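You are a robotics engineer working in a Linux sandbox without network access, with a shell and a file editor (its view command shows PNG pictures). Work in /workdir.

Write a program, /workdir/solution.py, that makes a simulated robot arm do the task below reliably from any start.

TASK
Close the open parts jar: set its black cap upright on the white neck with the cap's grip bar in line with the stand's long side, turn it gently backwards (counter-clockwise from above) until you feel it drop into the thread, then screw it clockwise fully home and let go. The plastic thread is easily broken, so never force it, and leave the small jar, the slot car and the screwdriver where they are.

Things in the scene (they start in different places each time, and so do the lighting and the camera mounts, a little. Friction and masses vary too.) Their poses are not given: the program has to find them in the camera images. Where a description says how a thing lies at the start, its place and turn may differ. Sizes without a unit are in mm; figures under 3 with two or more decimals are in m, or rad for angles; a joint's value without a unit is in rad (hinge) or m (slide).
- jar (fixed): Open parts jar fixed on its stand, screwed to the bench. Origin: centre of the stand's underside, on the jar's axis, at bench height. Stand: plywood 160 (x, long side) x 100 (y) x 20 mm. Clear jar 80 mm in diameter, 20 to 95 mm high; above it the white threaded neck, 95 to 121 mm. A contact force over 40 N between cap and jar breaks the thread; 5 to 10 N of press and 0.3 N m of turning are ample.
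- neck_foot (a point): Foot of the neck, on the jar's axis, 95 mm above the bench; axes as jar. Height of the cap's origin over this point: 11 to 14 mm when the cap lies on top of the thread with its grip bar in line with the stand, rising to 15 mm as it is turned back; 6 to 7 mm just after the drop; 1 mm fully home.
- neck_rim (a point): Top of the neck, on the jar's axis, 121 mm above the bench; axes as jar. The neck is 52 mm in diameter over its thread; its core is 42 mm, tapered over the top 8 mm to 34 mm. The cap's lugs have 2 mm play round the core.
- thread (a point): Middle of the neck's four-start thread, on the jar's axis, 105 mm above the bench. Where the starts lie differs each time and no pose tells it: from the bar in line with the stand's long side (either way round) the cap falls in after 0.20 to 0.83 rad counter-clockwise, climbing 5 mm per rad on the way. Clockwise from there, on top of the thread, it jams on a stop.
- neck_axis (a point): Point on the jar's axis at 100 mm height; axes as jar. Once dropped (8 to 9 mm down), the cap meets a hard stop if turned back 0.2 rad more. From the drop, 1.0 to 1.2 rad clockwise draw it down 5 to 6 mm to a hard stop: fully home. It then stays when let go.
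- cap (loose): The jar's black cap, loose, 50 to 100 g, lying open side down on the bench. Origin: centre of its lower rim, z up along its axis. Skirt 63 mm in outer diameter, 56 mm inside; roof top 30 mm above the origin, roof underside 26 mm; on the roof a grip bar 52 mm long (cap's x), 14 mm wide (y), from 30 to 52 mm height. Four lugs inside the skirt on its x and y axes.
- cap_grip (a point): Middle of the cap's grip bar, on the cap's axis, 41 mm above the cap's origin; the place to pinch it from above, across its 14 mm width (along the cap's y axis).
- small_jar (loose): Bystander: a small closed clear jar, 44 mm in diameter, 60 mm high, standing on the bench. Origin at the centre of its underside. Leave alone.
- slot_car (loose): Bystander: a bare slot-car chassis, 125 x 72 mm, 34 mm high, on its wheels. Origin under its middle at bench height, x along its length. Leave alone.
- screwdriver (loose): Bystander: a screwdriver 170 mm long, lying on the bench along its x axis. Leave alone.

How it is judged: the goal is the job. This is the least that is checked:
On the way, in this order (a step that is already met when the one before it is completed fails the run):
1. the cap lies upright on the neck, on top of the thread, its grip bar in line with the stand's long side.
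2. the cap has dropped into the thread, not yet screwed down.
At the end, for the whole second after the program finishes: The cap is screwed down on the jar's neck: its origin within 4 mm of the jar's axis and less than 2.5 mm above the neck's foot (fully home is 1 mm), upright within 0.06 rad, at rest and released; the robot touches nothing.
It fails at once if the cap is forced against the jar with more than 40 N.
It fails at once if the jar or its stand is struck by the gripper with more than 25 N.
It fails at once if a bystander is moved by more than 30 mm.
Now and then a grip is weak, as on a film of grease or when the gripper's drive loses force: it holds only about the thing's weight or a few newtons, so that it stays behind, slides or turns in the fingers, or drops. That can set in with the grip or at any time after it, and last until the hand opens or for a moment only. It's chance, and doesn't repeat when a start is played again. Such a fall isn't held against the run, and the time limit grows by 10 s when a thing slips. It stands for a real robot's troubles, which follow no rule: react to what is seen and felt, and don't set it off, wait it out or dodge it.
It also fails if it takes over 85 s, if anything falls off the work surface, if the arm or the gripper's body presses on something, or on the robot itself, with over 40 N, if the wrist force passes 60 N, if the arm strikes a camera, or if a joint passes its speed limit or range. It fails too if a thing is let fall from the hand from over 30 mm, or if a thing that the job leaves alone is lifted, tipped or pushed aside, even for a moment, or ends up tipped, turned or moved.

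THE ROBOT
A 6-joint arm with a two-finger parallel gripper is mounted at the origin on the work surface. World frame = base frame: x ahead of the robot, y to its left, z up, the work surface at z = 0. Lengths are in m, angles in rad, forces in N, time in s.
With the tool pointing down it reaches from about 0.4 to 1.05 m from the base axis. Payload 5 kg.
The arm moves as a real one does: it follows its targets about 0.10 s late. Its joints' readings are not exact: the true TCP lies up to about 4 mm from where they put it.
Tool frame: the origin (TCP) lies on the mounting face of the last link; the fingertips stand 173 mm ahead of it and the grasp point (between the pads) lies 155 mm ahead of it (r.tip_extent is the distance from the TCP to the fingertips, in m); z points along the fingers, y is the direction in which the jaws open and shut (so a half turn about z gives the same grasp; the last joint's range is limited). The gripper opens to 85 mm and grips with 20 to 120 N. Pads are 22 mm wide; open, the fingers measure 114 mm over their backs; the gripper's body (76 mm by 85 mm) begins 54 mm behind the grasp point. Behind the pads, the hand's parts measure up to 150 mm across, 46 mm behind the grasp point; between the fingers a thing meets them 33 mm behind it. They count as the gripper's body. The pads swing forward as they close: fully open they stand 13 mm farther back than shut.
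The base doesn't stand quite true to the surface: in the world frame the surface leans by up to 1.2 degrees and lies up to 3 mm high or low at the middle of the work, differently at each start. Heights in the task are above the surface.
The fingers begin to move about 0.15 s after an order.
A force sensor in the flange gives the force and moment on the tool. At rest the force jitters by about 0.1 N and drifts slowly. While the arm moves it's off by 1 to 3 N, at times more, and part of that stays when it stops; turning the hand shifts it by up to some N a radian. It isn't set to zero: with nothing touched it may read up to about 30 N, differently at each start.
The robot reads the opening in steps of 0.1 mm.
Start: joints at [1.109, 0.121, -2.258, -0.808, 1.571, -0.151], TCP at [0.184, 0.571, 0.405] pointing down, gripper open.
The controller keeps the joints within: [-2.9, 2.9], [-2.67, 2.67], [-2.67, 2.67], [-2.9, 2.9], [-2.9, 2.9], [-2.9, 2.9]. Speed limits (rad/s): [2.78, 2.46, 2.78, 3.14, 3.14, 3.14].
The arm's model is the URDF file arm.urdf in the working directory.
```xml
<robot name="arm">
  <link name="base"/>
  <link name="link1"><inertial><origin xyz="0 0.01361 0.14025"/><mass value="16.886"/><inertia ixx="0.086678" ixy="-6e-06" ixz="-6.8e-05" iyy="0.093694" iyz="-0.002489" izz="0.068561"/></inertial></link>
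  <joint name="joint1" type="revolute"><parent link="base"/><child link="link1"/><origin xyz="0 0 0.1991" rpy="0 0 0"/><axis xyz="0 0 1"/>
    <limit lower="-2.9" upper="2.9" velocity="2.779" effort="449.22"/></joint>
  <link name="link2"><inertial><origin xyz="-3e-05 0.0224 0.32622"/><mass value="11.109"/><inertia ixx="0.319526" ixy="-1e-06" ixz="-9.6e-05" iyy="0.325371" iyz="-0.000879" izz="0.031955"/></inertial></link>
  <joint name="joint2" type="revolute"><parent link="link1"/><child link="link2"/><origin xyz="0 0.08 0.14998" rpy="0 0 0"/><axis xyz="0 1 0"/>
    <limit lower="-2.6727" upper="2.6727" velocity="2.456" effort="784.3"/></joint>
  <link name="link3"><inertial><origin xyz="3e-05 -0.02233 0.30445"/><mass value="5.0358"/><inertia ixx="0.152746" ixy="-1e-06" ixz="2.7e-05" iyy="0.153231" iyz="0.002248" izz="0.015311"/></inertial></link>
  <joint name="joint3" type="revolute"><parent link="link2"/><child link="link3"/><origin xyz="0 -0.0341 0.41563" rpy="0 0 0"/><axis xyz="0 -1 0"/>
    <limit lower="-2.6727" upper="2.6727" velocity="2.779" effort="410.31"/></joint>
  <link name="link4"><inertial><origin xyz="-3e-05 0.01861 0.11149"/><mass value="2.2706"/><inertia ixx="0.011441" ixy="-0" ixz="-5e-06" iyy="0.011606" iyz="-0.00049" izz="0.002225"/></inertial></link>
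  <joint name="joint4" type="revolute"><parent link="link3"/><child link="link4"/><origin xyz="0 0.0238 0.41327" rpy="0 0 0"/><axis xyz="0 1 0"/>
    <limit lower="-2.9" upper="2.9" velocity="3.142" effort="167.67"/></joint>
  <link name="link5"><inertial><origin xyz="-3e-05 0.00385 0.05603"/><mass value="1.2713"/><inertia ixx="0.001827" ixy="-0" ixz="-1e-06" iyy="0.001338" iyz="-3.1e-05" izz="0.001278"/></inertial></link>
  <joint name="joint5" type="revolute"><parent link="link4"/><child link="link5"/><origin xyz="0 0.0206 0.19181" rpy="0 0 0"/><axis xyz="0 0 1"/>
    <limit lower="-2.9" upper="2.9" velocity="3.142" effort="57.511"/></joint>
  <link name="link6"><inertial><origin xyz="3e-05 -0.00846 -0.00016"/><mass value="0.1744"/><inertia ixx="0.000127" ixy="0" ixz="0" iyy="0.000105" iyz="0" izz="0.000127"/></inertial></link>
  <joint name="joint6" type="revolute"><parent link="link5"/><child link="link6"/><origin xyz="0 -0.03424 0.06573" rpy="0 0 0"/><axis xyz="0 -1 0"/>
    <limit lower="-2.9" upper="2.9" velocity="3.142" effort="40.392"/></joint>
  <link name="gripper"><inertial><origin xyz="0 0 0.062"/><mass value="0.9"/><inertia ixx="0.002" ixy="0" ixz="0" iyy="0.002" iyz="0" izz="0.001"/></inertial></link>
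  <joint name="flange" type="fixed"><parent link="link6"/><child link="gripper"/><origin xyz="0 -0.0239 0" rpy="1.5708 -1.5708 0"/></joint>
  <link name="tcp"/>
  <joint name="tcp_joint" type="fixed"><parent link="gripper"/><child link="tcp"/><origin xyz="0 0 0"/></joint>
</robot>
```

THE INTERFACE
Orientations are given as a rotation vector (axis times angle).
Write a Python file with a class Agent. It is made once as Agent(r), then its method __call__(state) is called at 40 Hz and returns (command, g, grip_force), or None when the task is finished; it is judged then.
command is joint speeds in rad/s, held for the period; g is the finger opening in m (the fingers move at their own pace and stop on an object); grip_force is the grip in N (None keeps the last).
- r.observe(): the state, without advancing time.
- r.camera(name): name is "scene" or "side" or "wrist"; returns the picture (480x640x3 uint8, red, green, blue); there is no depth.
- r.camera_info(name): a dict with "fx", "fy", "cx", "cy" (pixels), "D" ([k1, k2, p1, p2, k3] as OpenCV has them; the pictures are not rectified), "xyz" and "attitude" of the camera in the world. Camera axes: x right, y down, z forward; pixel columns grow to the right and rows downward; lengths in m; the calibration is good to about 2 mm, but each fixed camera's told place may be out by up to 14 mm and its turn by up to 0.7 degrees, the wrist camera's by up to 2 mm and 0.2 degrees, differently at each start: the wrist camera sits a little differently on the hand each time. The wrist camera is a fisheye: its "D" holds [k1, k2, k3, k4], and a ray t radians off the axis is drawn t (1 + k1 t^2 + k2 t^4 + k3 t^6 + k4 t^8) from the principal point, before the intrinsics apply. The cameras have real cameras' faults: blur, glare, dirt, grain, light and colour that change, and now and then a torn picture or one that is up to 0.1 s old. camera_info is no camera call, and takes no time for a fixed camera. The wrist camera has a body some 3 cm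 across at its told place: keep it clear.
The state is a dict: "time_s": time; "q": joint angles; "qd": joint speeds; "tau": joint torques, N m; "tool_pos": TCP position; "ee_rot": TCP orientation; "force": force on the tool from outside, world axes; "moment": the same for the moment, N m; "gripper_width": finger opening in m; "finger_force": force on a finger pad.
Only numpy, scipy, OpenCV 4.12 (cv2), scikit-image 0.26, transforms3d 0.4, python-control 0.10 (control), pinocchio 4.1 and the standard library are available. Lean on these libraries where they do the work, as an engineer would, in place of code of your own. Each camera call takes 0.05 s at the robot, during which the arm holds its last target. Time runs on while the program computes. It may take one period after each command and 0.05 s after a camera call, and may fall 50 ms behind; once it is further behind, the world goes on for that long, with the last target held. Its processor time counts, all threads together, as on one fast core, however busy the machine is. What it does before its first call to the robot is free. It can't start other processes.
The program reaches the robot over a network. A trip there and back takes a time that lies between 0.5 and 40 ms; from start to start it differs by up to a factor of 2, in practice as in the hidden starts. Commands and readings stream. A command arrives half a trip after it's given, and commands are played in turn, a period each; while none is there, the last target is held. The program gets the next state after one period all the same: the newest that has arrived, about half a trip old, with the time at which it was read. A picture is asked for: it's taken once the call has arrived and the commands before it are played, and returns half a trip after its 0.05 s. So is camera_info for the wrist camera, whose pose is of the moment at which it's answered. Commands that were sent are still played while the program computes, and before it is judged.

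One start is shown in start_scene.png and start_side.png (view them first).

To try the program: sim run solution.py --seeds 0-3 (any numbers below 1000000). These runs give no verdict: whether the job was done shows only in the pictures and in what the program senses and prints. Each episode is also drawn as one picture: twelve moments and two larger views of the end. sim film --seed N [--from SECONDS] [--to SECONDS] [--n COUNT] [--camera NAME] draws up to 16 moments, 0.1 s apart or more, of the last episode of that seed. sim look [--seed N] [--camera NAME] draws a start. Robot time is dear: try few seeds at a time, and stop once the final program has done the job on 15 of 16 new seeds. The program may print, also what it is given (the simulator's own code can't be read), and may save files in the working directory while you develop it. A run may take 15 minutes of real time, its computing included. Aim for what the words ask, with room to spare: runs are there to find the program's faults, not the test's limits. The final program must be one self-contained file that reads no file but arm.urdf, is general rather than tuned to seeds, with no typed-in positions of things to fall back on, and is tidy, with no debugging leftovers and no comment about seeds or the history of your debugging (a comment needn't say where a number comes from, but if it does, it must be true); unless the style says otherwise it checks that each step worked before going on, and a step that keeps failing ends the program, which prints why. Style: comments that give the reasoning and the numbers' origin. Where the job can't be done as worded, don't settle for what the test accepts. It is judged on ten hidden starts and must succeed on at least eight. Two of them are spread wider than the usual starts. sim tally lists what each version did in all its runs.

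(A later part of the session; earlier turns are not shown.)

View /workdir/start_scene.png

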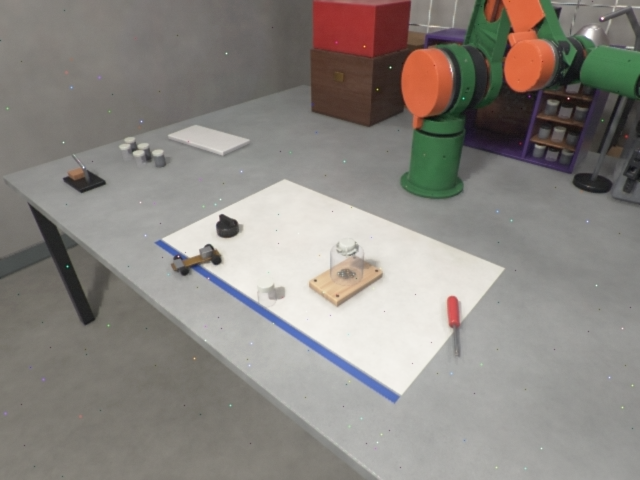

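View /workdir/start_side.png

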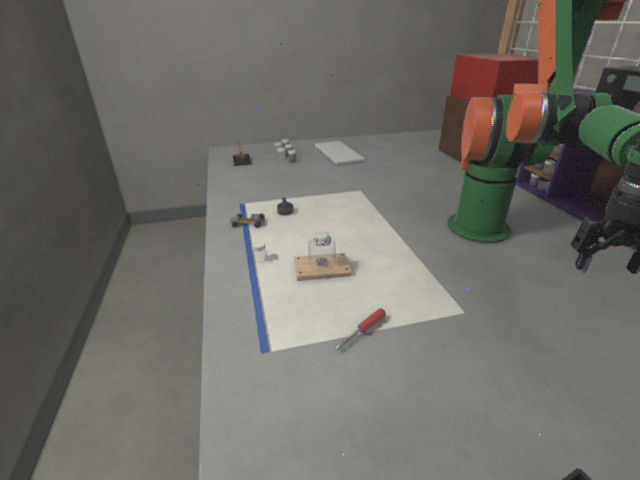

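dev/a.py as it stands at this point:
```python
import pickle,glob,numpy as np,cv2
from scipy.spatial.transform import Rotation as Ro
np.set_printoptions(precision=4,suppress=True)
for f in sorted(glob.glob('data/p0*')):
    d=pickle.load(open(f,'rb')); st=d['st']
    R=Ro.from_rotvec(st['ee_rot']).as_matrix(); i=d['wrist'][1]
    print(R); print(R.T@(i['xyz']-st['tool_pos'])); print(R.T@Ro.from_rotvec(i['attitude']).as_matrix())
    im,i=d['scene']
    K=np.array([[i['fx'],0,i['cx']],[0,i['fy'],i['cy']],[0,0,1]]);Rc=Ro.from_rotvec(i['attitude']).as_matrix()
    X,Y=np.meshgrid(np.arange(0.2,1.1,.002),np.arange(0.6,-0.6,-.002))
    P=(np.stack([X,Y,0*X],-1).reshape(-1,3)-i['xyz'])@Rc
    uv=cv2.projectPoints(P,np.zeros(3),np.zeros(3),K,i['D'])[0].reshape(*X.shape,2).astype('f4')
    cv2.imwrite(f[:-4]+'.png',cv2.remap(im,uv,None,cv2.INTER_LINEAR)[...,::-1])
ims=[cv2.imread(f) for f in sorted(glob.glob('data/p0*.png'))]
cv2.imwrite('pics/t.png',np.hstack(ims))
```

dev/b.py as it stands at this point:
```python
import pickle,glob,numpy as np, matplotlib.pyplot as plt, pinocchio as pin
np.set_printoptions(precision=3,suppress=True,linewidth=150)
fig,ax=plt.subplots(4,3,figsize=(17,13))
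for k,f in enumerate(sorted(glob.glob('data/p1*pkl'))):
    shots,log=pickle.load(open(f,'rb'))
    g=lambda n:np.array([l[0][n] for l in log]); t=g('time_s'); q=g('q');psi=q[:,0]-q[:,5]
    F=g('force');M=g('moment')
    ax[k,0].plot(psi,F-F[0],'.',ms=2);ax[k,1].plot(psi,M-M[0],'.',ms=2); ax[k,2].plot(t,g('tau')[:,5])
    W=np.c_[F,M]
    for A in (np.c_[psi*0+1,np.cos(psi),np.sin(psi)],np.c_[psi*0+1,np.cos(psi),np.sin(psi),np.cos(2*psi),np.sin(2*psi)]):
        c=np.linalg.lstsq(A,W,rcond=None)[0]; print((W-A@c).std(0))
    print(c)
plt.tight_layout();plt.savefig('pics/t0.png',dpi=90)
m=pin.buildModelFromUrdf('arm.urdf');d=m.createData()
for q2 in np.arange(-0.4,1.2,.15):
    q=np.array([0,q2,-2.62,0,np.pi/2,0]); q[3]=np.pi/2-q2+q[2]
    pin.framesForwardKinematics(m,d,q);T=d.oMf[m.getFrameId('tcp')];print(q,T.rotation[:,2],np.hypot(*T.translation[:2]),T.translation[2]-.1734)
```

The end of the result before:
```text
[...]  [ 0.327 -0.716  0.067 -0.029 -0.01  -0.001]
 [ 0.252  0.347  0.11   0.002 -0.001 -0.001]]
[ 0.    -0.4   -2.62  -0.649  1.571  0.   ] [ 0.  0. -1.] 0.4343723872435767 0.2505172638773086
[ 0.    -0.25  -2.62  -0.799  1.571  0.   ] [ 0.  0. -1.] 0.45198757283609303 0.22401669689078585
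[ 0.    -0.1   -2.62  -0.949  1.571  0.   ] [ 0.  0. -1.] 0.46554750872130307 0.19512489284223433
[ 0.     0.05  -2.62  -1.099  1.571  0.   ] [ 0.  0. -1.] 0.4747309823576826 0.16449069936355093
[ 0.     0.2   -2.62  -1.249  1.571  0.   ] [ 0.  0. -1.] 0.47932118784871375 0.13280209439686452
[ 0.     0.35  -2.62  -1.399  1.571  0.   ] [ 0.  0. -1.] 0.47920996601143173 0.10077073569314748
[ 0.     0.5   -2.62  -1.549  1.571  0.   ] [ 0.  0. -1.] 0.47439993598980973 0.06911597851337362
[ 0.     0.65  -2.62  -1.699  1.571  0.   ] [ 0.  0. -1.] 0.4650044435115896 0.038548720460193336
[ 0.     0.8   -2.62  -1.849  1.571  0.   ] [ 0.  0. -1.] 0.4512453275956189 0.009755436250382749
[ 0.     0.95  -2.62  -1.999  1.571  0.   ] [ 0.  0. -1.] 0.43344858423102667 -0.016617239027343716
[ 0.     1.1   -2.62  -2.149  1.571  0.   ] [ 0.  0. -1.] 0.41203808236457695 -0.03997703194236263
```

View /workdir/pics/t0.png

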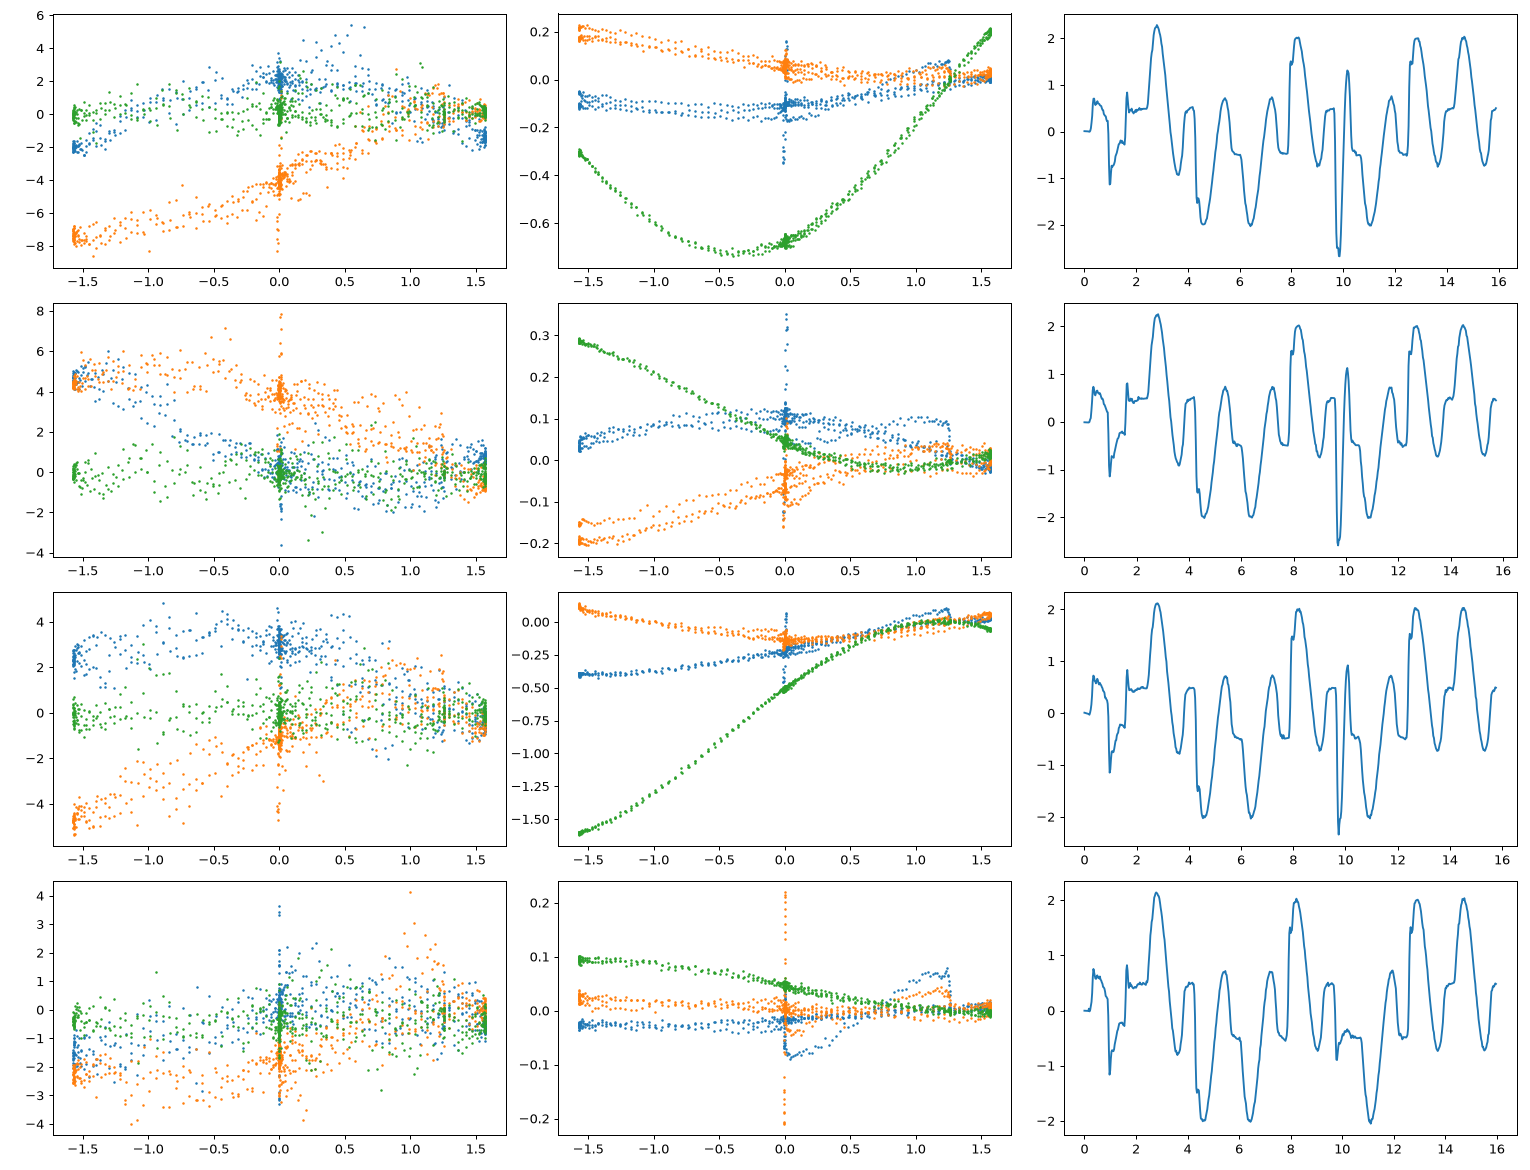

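```bash
cd /workdir; cat > dev/c.py <<'EOF'
import pickle,glob,numpy as np,cv2
from scipy.spatial.transform import Rotation as Ro
np.set_printoptions(precision=4,suppress=True,linewidth=150)
def proj(i,P):
    K=np.array([[i['fx'],0,i['cx']],[0,i['fy'],i['cy']],[0,0,1]]);Rc=Ro.from_rotvec(i['attitude']).as_matrix()
    Pc=(P.reshape(-1,3)-i['xyz'])@Rc
    return cv2.fisheye.projectPoints(Pc[None],np.zeros(3),np.zeros(3),K,i['D'])[0].reshape(*P.shape[:-1],2)
def top(im,i,c,z,h,res):
    a=np.arange(-h,h,res);X,Y=np.meshgrid(c[0]+a,c[1]-a)
    return cv2.remap(im,proj(i,np.stack([X,Y,X*0+z],-1)).astype('f4'),None,cv2.INTER_CUBIC)
rows=[];rows2=[]
for f in sorted(glob.glob('data/p1*pkl')):
    shots,log=pickle.load(open(f,'rb'))
    J=[s for s in shots if s[0]=='jar']; c=J[1][3]['tool_pos']
    rows.append(np.hstack([top(s[1],s[2],c,.02,.12,.0006) for s in J]))
    rows2.append(np.hstack([top(s[1],s[2],c,.117,.06,.0003) for s in J]))
cv2.imwrite('pics/t0.png',np.vstack(rows)[...,::-1]);cv2.imwrite('pics/t1.png',np.vstack(rows2)[...,::-1])
EOF
python dev/c.py; mkdir -p data/looks; time (for s in $(seq 100 159); do f=$(sim look --seed $s | sed 's/picture: //'); mv $f data/looks/$s.png; done)
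```

View /workdir/pics/t0.png

View /workdir/pics/t1.png

```text

real	6m43.862s
user	0m4.573s
sys	0m1.856s
```

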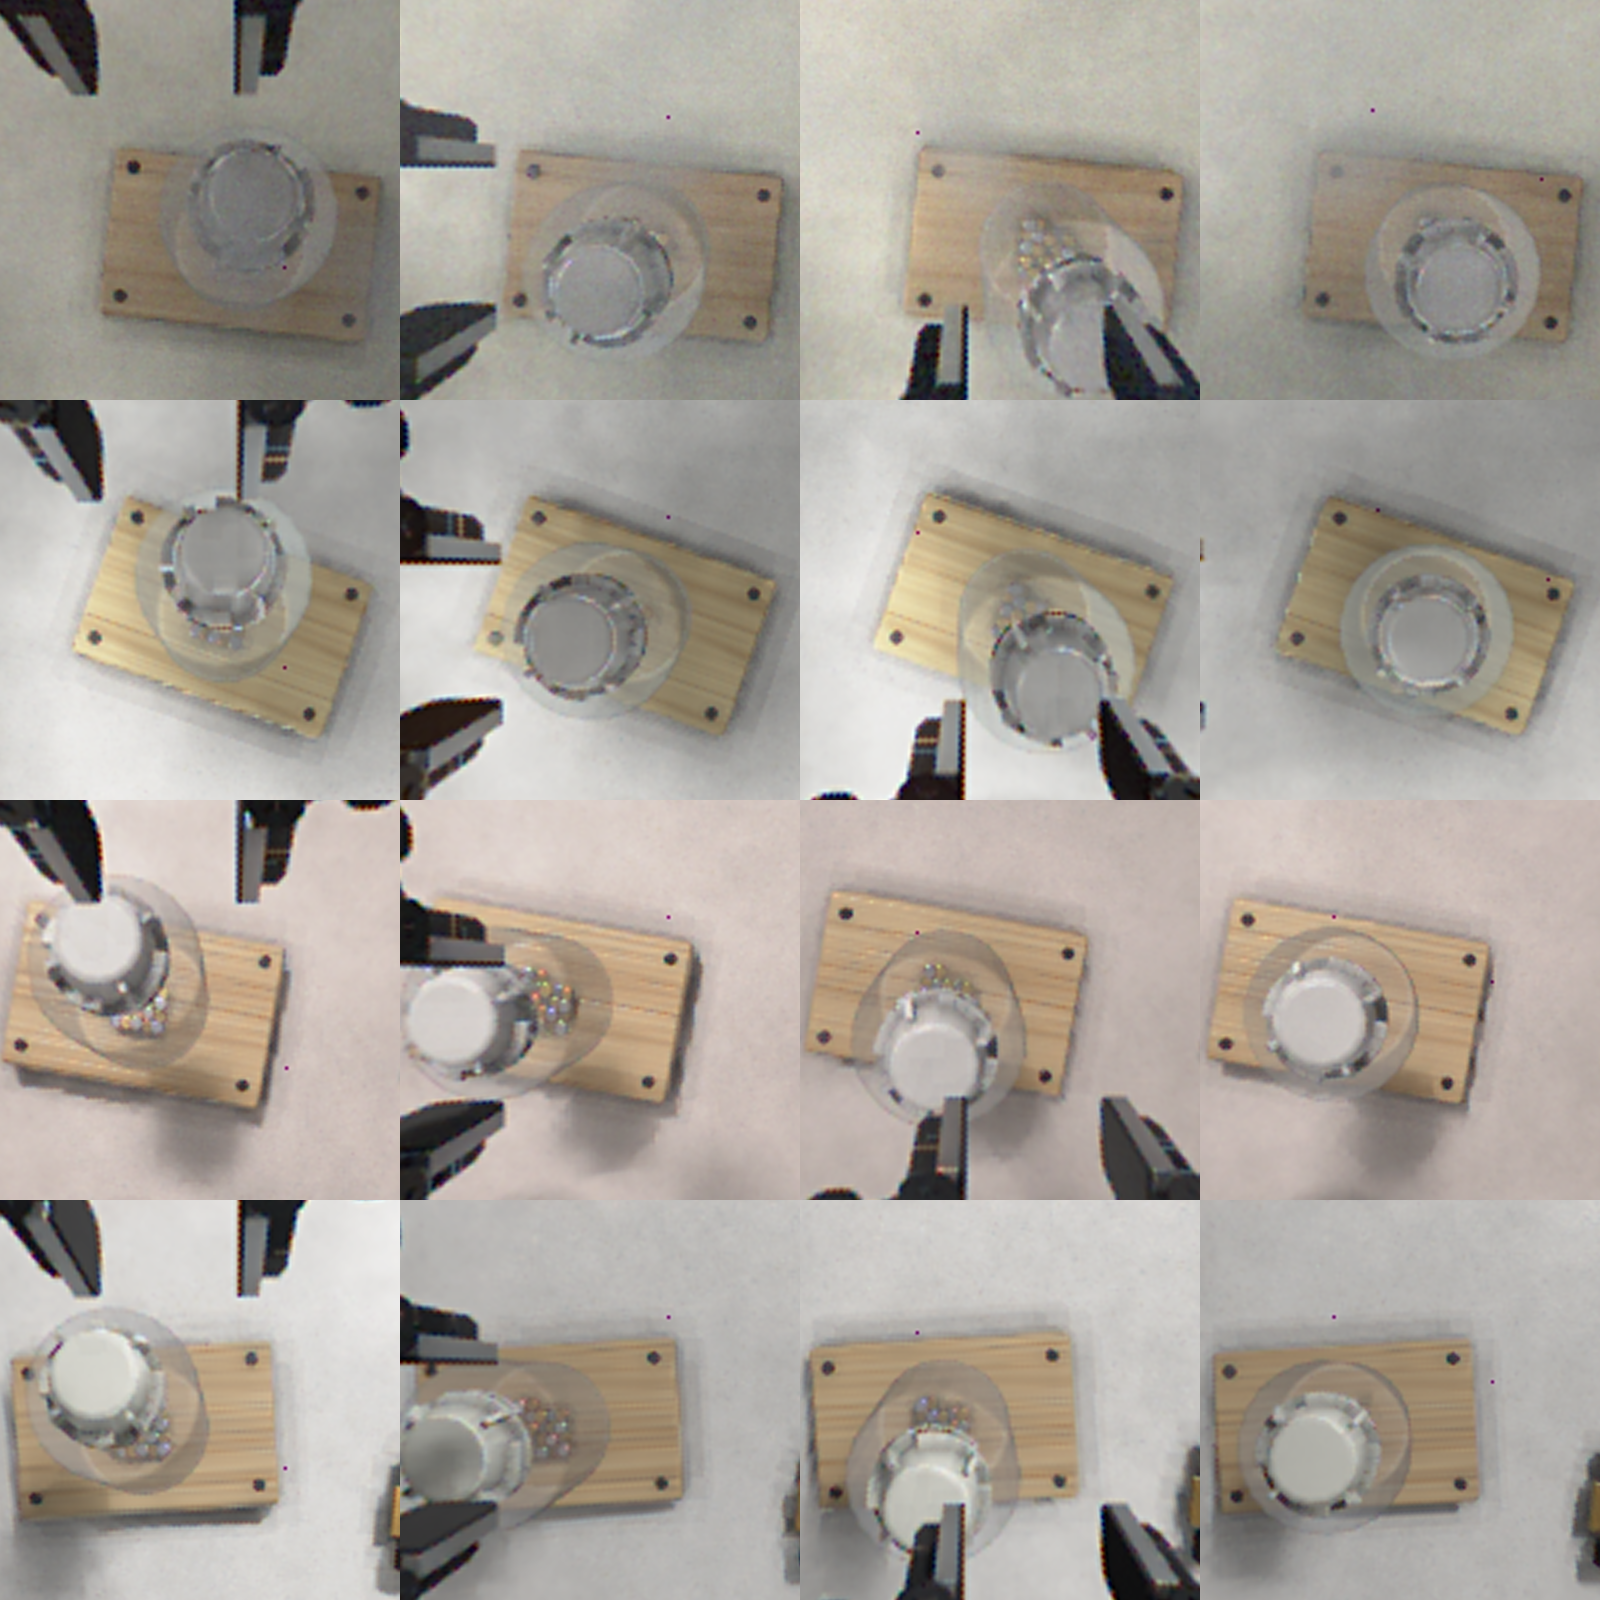

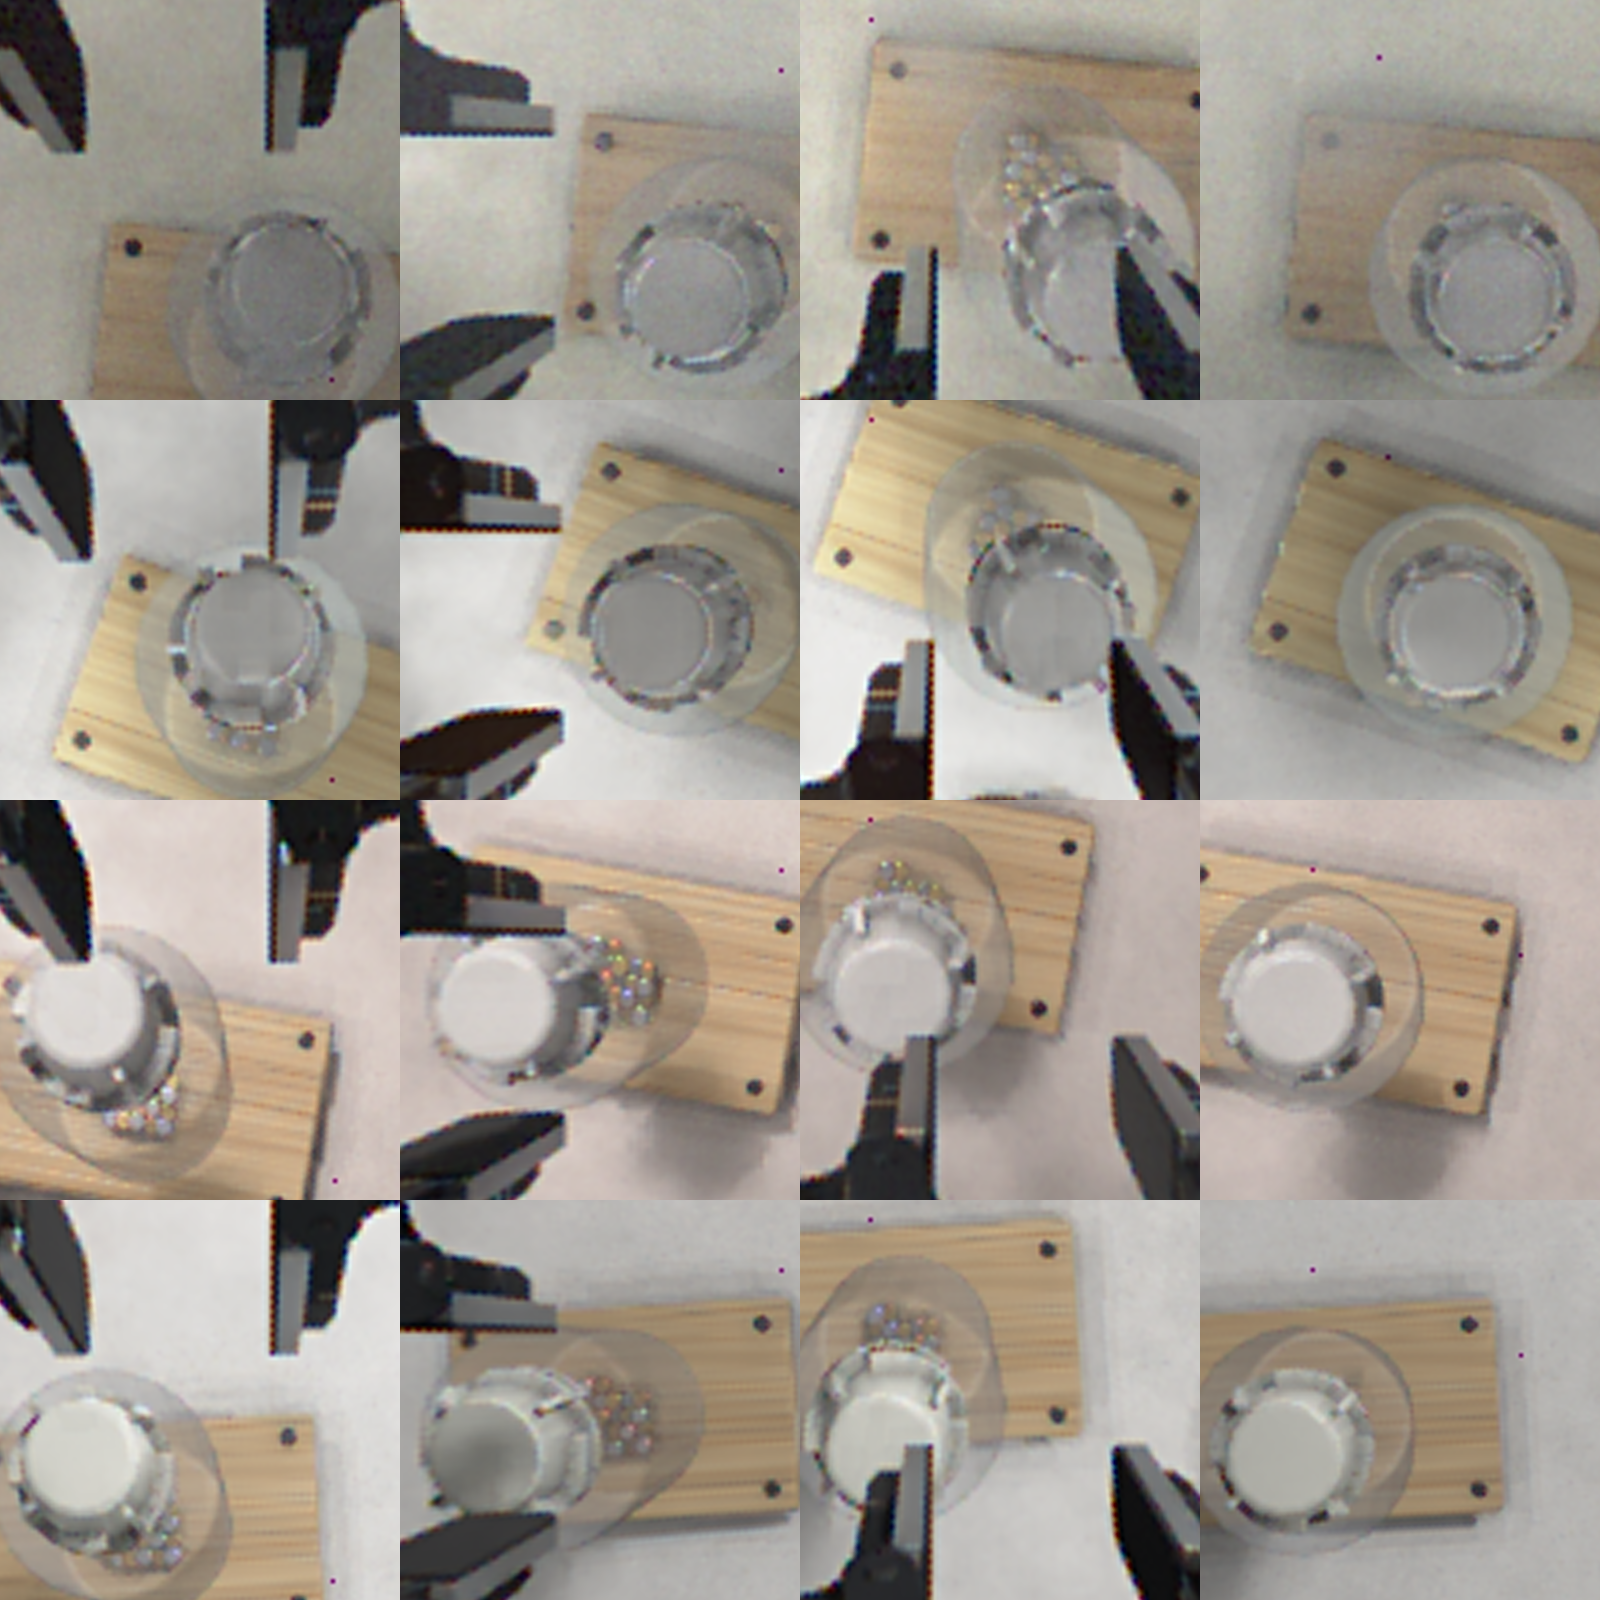

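```bash
cd /workdir; cat > dev/d.py <<'EOF'
import pickle,glob,numpy as np,cv2
import matplotlib.pyplot as plt
from scipy.spatial.transform import Rotation as Ro
K=np.array([[432.27,0,321.58],[0,431.83,240.52],[0,0,1]]);D=np.array([-5.334e-02,6.130e-02,9e-05,2.3e-04,-2.032e-02])
d=pickle.load(open(sorted(glob.glob('data/p0*pkl'))[0],'rb'));im0,i=d['scene']
Rc=Ro.from_rotvec(i['attitude']).as_matrix()
def top(im,z):
    X,Y=np.meshgrid(np.arange(0.2,1.0,.004),np.arange(0.55,-0.55,-.004))
    P=(np.stack([X,Y,0*X+z],-1).reshape(-1,3)-i['xyz'])@Rc
    uv=cv2.projectPoints(P,np.zeros(3),np.zeros(3),K,D)[0].reshape(*X.shape,2).astype('f4')
    return cv2.remap(im,uv,None,cv2.INTER_LINEAR)
def feat(im):
    f=im.astype('f4'); g=cv2.GaussianBlur(np.log(f.mean(2)+10),(0,0),1.5)
    return np.hypot(cv2.Sobel(g,-1,1,0),cv2.Sobel(g,-1,0,1))
t0=top(im0,0);f0=feat(t0)
out=[];acc=[]
for f in sorted(glob.glob('data/looks/*png')):
    t=top(cv2.imread(f)[...,::-1].copy(),0);f1=feat(t);H=np.eye(3,dtype='f4')
    try:
        for s in (8,4,2):
            _,H=cv2.findTransformECC(cv2.GaussianBlur(f0,(0,0),s),cv2.GaussianBlur(f1,(0,0),s),H,cv2.MOTION_HOMOGRAPHY)
    except cv2.error: pass
    out.append(cv2.warpPerspective(t,H,t.shape[1::-1],flags=cv2.WARP_INVERSE_MAP|1)[25:250,15:175])
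cv2.imwrite('pics/t0.png',np.vstack([np.hstack(out[k:k+12]) for k in range(0,60,12)])[...,::-1])
EOF
python dev/d.py
```

View /workdir/pics/t0.png

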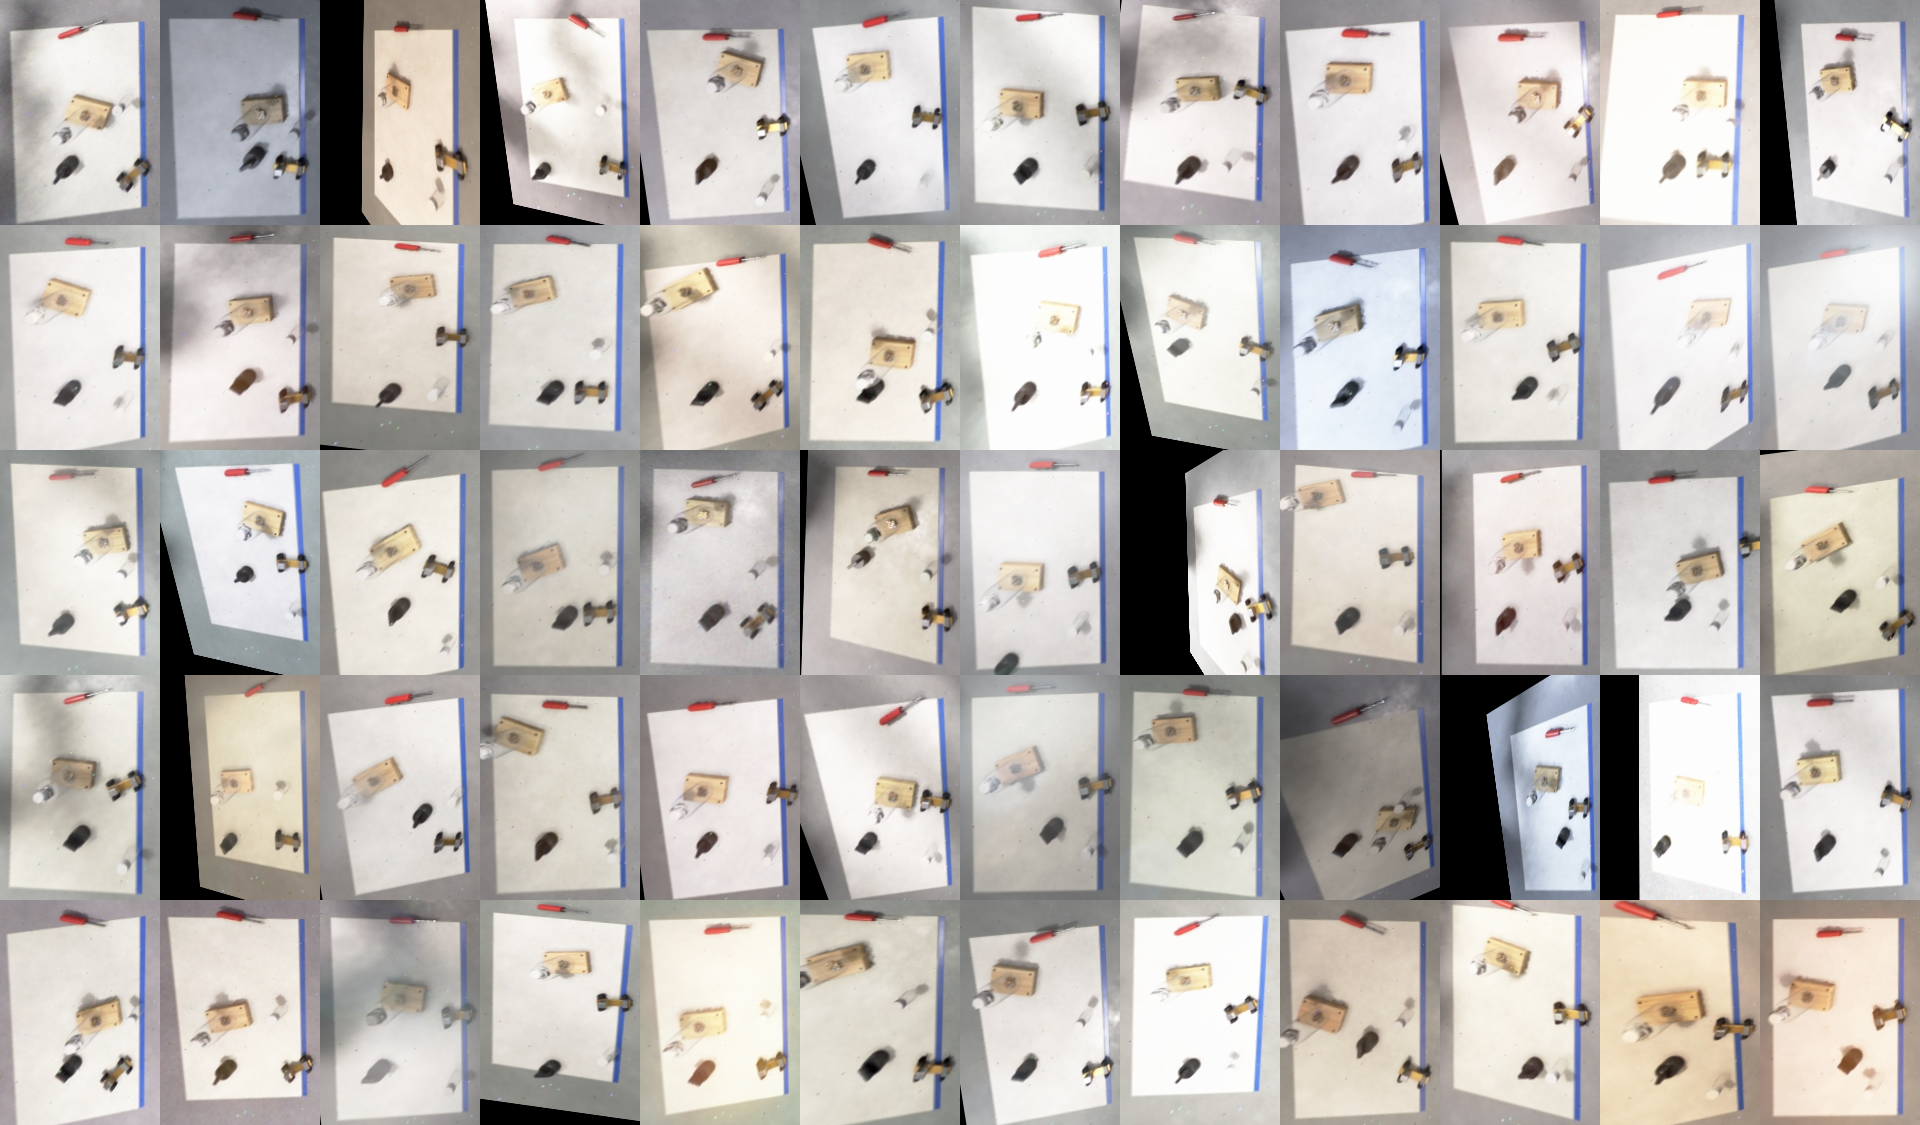

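```bash
cd /workdir; cat > dev/vision.py <<'EOF'
import cv2
import numpy as np
import pinocchio as pin
from scipy import ndimage
from scipy.optimize import least_squares
from scipy.spatial.transform import Rotation

cv2.setNumThreads(1)
TIP = 0.1734
STAND_L, STAND_W, STAND_H = 0.160, 0.100, 0.020
CAP_R, ROOF_H, BAR_L, BAR_W, BAR_TOP = 0.0315, 0.030, 0.052, 0.014, 0.052
SCREWS = np.array([[0.069 * a, 0.039 * b, STAND_H] for a in (1, -1) for b in (1, -1)])


def rotvec(v):
    return Rotation.from_rotvec(v).as_matrix()


def frame(lean, yaw):
    """Axes of an upright thing turned by `yaw` on a bench that leans by `lean` about x and y."""
    return rotvec([lean[0], lean[1], 0.0]) @ rotvec([0.0, 0.0, yaw])


def disc(radius_px):
    n = 2 * int(round(radius_px)) + 1
    return cv2.getStructuringElement(cv2.MORPH_ELLIPSE, (n, n))


class View:
    """One wrist picture, with the camera's told pose."""

    def __init__(self, image, info, state):
        self.image = image
        self.grey = image.astype(np.float32).mean(axis=2)
        self.K = np.array([[info["fx"], 0, info["cx"]], [0, info["fy"], info["cy"]], [0, 0, 1]])
        self.D = np.asarray(info["D"], float)
        self.pos, self.R = np.asarray(info["xyz"]), rotvec(info["attitude"])
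        self.hand = rotvec(state["ee_rot"])
        # The fingers and the hand fill the picture from a little above the fingertips downwards.
        fingertips = state["tool_pos"] + self.hand @ [0.014, 0.0, TIP + 0.003]
        self.last_row = self.project(fingertips, np.zeros(6))[1]

    def project(self, points, mount):
        """Pixels of world points; `mount` is the camera's shift and turn on the hand, in tool axes."""
        R = rotvec(self.hand @ mount[3:]) @ self.R
        local = (np.reshape(points, (-1, 3)) - self.pos - self.hand @ mount[:3]) @ R
        local[:, 2] = np.maximum(local[:, 2], 1e-3)
        pixels = cv2.fisheye.distortPoints((local[:, :2] / local[:, 2:])[None], self.K, self.D)
        return pixels.reshape(np.shape(points)[:-1] + (2,))

    def clear(self, pixels):
        """Which pixels are inside the picture and not hidden by the hand."""
        u, v = pixels[..., 0], pixels[..., 1]
        return (u > 40) & (u < 600) & (v > 8) & (v < self.last_row)


def sample(image, pixels):
    return cv2.remap(image, pixels.astype(np.float32), None, cv2.INTER_LINEAR, borderMode=cv2.BORDER_REPLICATE)


def plan_view(view, height, step):
    """The work area redrawn as seen from straight above: picture, valid cells and their world points."""
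    x, y = np.meshgrid(np.arange(0.30, 0.95, step), np.arange(-0.50, 0.50, step))
    points = np.dstack([x, y, np.full_like(x, height)])
    pixels = view.project(points, np.zeros(6))
    picture = sample(cv2.medianBlur(view.image, 3), pixels).astype(np.float32) + 5
    return picture, view.clear(pixels), points


def spot_stand(view):
    """Rough (x, y, yaw) of the stand and a score: the best yellow-brown 160 x 100 mm rectangle."""
    step = 0.003
    picture, valid, points = plan_view(view, STAND_H, step)
    warmth = np.log((picture[..., 0] + picture[..., 1]) / 2 / picture[..., 2])
    warmth = np.maximum(warmth - np.median(warmth[valid]), 0) * valid
    # Saturate at the level the stand's own area reaches, so that small vivid things count for no more.
    level = np.sort(warmth, axis=None)[-int(0.5 * STAND_L * STAND_W / step ** 2)]
    wood = np.minimum(warmth / max(level, 0.02), 1).astype(np.float32)
    x, y = np.meshgrid(*[np.arange(-38, 39) * step] * 2)
    best = (-np.inf, None)
    for yaw in np.arange(-np.pi / 2, np.pi / 2, 0.05):
        c, s = np.cos(yaw), np.sin(yaw)
        outside = np.maximum(abs(c * x + s * y) - STAND_L / 2, abs(c * y - s * x) - STAND_W / 2)
        inner, outer = (outside < 0) & (outside > -0.02), (outside > 0) & (outside < 0.015)
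        score = cv2.filter2D(wood, -1, (inner / inner.sum() - outer / outer.sum()).astype(np.float32))
        k = np.unravel_index(np.argmax(score), score.shape)
        if score[k] > best[0]:
            best = (score[k], np.array([*points[k][:2], yaw]))
    return best[1], best[0]


def spot_cap(view):
    """Rough place of the cap and a score: a dark patch that holds a 45 mm disc but not a 100 mm one."""
    step = 0.003
    picture, valid, points = plan_view(view, ROOF_H * 0.8, step)
    grey = picture.mean(axis=2)
    grey[~valid] = np.median(grey[valid])
    brightest = cv2.dilate(grey, disc(0.021 / step))
    around = cv2.morphologyEx(grey, cv2.MORPH_CLOSE, disc(0.05 / step))
    score = cv2.GaussianBlur(1 - brightest / around, (0, 0), 1.0)
    k = np.unravel_index(np.argmax(score), score.shape)
    return np.array([*points[k][:2], 0.0]), score[k]


def find_screw(view, place, mount, reach):
    """Pixel of the dark 8 mm screw head within `reach` of the world point `place`, or None."""
    step = 0.0005
    n = int(reach / step)
    x, y = np.meshgrid(*[np.arange(-n - 18, n + 19) * step] * 2)
    pixels = view.project(place + np.dstack([x, y, 0 * x]), mount)
    if not view.clear(pixels[18:-18, 18:-18]).all():
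        return None
    patch = np.log(sample(view.image[..., 0].astype(np.float32), pixels) + 5)
    r = np.hypot(*np.meshgrid(*[np.arange(-18, 19) * step] * 2))
    head, ring = np.clip((0.0052 - r) / 0.002, 0, 1), np.clip(1.5 - abs(r - 0.007) / 0.001, 0, 1)
    score = cv2.matchTemplate(patch, (ring / ring.sum() - head / head.sum()).astype(np.float32), cv2.TM_CCORR)
    i, j = np.unravel_index(np.argmax(score), score.shape)
    if score[i, j] < 0.08 or not (0 < i < 2 * n and 0 < j < 2 * n):
        return None
    vertex = lambda a, b, c: 0.5 * (a - c) / (a - 2 * b + c)
    shift = [j - n + vertex(*score[i, j - 1:j + 2]), i - n + vertex(*score[i - 1:i + 2, j]), 0]
    return view.project(place + np.array(shift) * step, mount)


def fit_stand(views, rough, extra=False):
    def screws(p):
        S = SCREWS + (np.sign(SCREWS) * [p[12], p[13], 0] if extra else 0)
        return p[:3] + S @ frame(p[4:6], p[3]).T

    def errors(p):
        return np.concatenate([(view.project(screws(p)[k], p[6:12]) - pixels) for view, k, pixels in seen])

    def residual(p):
        return np.r_[errors(p).ravel() / 0.2, (p - start) / spread]

    start = np.r_[rough[:2], 0, rough[2], np.zeros(10 if extra else 8)]
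    spread = np.r_[1, 1, 0.005, 1, 0.012, 0.012, [0.0012] * 3, [0.002] * 3, [1] * (2 * extra)]
    p = start
    for reach in (0.008, 0.003):
        seen = []
        for view in views:
            found = {k: find_screw(view, place, p[6:12], reach) for k, place in enumerate(screws(p))}
            found = {k: pixel for k, pixel in found.items() if pixel is not None}
            if found:
                seen.append((view, list(found), np.array(list(found.values()))))
        if not seen:
            return None
        p = least_squares(residual, p, loss="soft_l1", x_scale=0.001, max_nfev=15).x
        fit = least_squares(residual, p, loss="cauchy", f_scale=2.5, x_scale=0.001, max_nfev=15)
        p = fit.x
    return p, np.linalg.norm(errors(p), axis=1), np.sqrt(np.diag(np.linalg.inv(fit.jac.T @ fit.jac)))
EOF
cat > dev/e.py <<'EOF'
import pickle,glob,time
from vision import *
np.set_printoptions(precision=2,suppress=True,linewidth=170)
for f in sorted(glob.glob('data/p1*pkl')):
    shots,log=pickle.load(open(f,'rb'))
    V=[View(*s[1:]) for s in shots[2:]]
    t=time.time();r,sc=spot_stand(V[0]);t1=time.time();c,cs=spot_cap(V[0]);print(f,r*1000,sc,c*1000,cs,t1-t,time.time()-t1)
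    for vs,ex in ((V,True),(V,False),(V[:5],False),([V[0]]+V[5:],False)):
        t=time.time();p,e,sd=fit_stand(vs,r,ex);print(p*1000,len(e),np.median(e).round(2),(e>.6).sum(),round(time.time()-t,2)); 
        print('     sd',sd*1000,'neck',(p[:3]+frame(p[4:6],p[3])[:,2]*.11)*1000)
EOF
python dev/e.py
```

```text
data/p1_456_501.pkl [ 528.   103.  -120.8] 0.5311883 [453. -92.   0.] 0.5296544 0.4160323143005371 0.030253171920776367
[ 526.07  104.84    5.7  -100.85    3.24   21.07   -1.16   -2.02    0.38   -2.73    0.2    -5.51   -1.42   -1.21] 27 0.15 0 0.52
     sd [0.11 0.14 1.22 1.22 4.26 3.01 0.34 0.38 1.18 1.25 1.16 0.74 0.08 0.08] neck [528.39 104.48 115.67]
[ 525.51  105.64    3.06 -104.    -27.11   12.43   -0.5    -3.31    0.46   -6.02   -2.75   -4.63] 25 0.57 12 0.69
     sd [0.25 0.22 1.25 2.14 6.03 3.9  0.47 0.72 1.21 2.14 1.66 1.45] neck [526.88 108.62 113.01]
[ 526.8   104.33    0.21 -103.68   19.92    8.67    0.88   -1.58   -0.52   -0.98   -1.34   -0.6 ] 15 0.31 4 0.31
     sd [0.16 0.23 1.27 2.36 9.58 6.72 0.58 0.6  1.21 1.9  1.84 1.61] neck [527.75 102.14 110.19]
[ 527.86  108.74    1.61 -108.21   -7.56   15.34    0.11   -1.8    -0.     -0.24    1.33   -1.25] 13 0.18 3 0.25
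     sd [0.46 0.38 1.22 3.15 4.99 4.48 0.41 0.56 1.16 1.57 1.44 2.  ] neck [529.55 109.58 111.6 ]
data/p1_513_501.pkl [ 516.   115.  -320.8] 0.6502125 [513. -50.   0.] 0.6027924 0.46509480476379395 0.03843498229980469
[ 515.02  116.25    2.89 -334.58   -3.02   13.97   -1.4    -1.11   -0.32   -1.26    0.43   -6.22   -1.29   -1.13] 25 0.11 0 0.63
     sd [0.11 0.13 1.2  1.25 4.67 3.31 0.36 0.37 1.16 1.29 1.22 0.9  0.09 0.08] neck [516.56 116.58 112.88]
[ 514.37  116.87   -0.1  -334.32  -35.08    9.57   -1.44   -1.67    0.02   -2.14    0.9    -6.45] 24 0.66 13 1.01
     sd [0.18 0.23 1.21 1.92 7.43 4.96 0.44 0.48 1.15 1.6  1.51 1.32] neck [515.43 120.73 109.83]
[ 515.43  116.17   -1.99 -339.72    8.15    8.96    0.81   -1.55   -0.76   -3.11   -2.07   -1.55] 17 0.36 5 0.47
     sd [0.15 0.22 1.32 2.43 8.32 6.77 0.62 0.83 1.27 2.69 1.97 1.67] neck [516.41 115.27 108.  ]
[ 515.35  118.97   -1.14 -338.62  -18.16   11.36   -0.07   -0.41   -0.12    2.38   -0.39   -2.19] 12 0.35 1 0.35
     sd [0.44 0.4  1.23 2.98 6.34 5.41 0.51 0.6  1.17 1.99 1.45 2.44] neck [516.6  120.97 108.84]
data/p1_615_651.pkl [ 618.    37.  -170.8] 0.69631416 [ 606. -131.    0.] 0.6402095 0.48155760765075684 0.03657865524291992
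[ 617.24   38.69   -1.06 -171.61   13.59    0.3    -2.49   -2.38   -0.05   -2.51    0.8    -8.69   -1.17   -1.11] 24 0.13 0 0.79
     sd [0.12 0.15 1.19 1.29 5.19 3.33 0.36 0.44 1.17 1.48 1.25 0.9  0.1  0.08] neck [617.28  37.2  108.93]
[ 616.92   39.72   -3.98 -170.5    -2.11  -15.67   -1.74   -3.39   -0.22   -3.91   -1.19   -8.62] 23 0.68 13 1.16
     sd [0.18 0.24 1.23 2.2  8.7  5.85 0.45 0.68 1.18 2.18 1.56 1.38] neck [615.19  39.95 106.01]
[ 617.02   38.32   -5.2  -179.18    4.87   -6.91    0.74   -1.24   -0.23    0.29   -6.79   -1.23] 16 0.46 6 0.49
     sd [0.16 0.25 1.26 2.16 8.85 7.47 0.95 0.58 1.19 1.7  2.9  1.78] neck [616.26  37.79 104.8 ]
[ 617.75   41.01   -4.31 -176.77   -3.32   -9.39   -1.26   -1.85   -0.23    0.89   -0.81   -5.97] 12 0.38 3 0.57
     sd [0.51 0.36 1.28 3.8  6.22 5.66 0.49 0.59 1.19 1.79 1.82 2.98] neck [616.72  41.38 105.68]
data/p1_738_579.pkl [546.   37.   79.2] 0.7036313 [ 510. -143.    0.] 0.6391356 0.5098481178283691 0.036102294921875
[545.07  37.08  -2.25  64.55   7.98 -11.85  -0.65  -1.05  -0.14  -1.16  -0.54  -5.3   -1.14  -1.04] 22 0.15 0 0.71
     sd [0.13 0.16 1.2  1.35 4.81 3.44 0.37 0.38 1.17 1.15 1.3  0.97 0.13 0.09] neck [543.77  36.2  107.74]
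[545.06  37.1   -4.97  65.83   4.68 -50.4    0.62  -0.29  -0.25   1.27  -3.02  -3.79] 19 0.51 8 0.92
     sd [0.15 0.25 1.24 1.81 6.62 3.98 0.53 0.56 1.19 1.73 1.85 1.85] neck [539.52  36.58 104.89]
[544.88  37.01  -6.49  62.99  15.35 -19.51   1.66  -1.09  -0.29  -1.1   -4.91  -1.57] 16 0.41 3 0.53
     sd [0.17 0.22 1.3  2.48 9.69 6.83 1.12 0.6  1.2  1.77 3.53 1.98] neck [542.74  35.32 103.48]
[543.27  38.09  -3.64  59.01  -1.8  -16.16   3.26  -0.32  -0.21   0.87 -14.34  -2.19] 10 0.29 2 0.53
     sd [0.66 0.34 1.27 2.43 7.05 4.05 1.38 0.49 1.18 1.18 5.47 1.51] neck [541.5   38.28 106.34]
```

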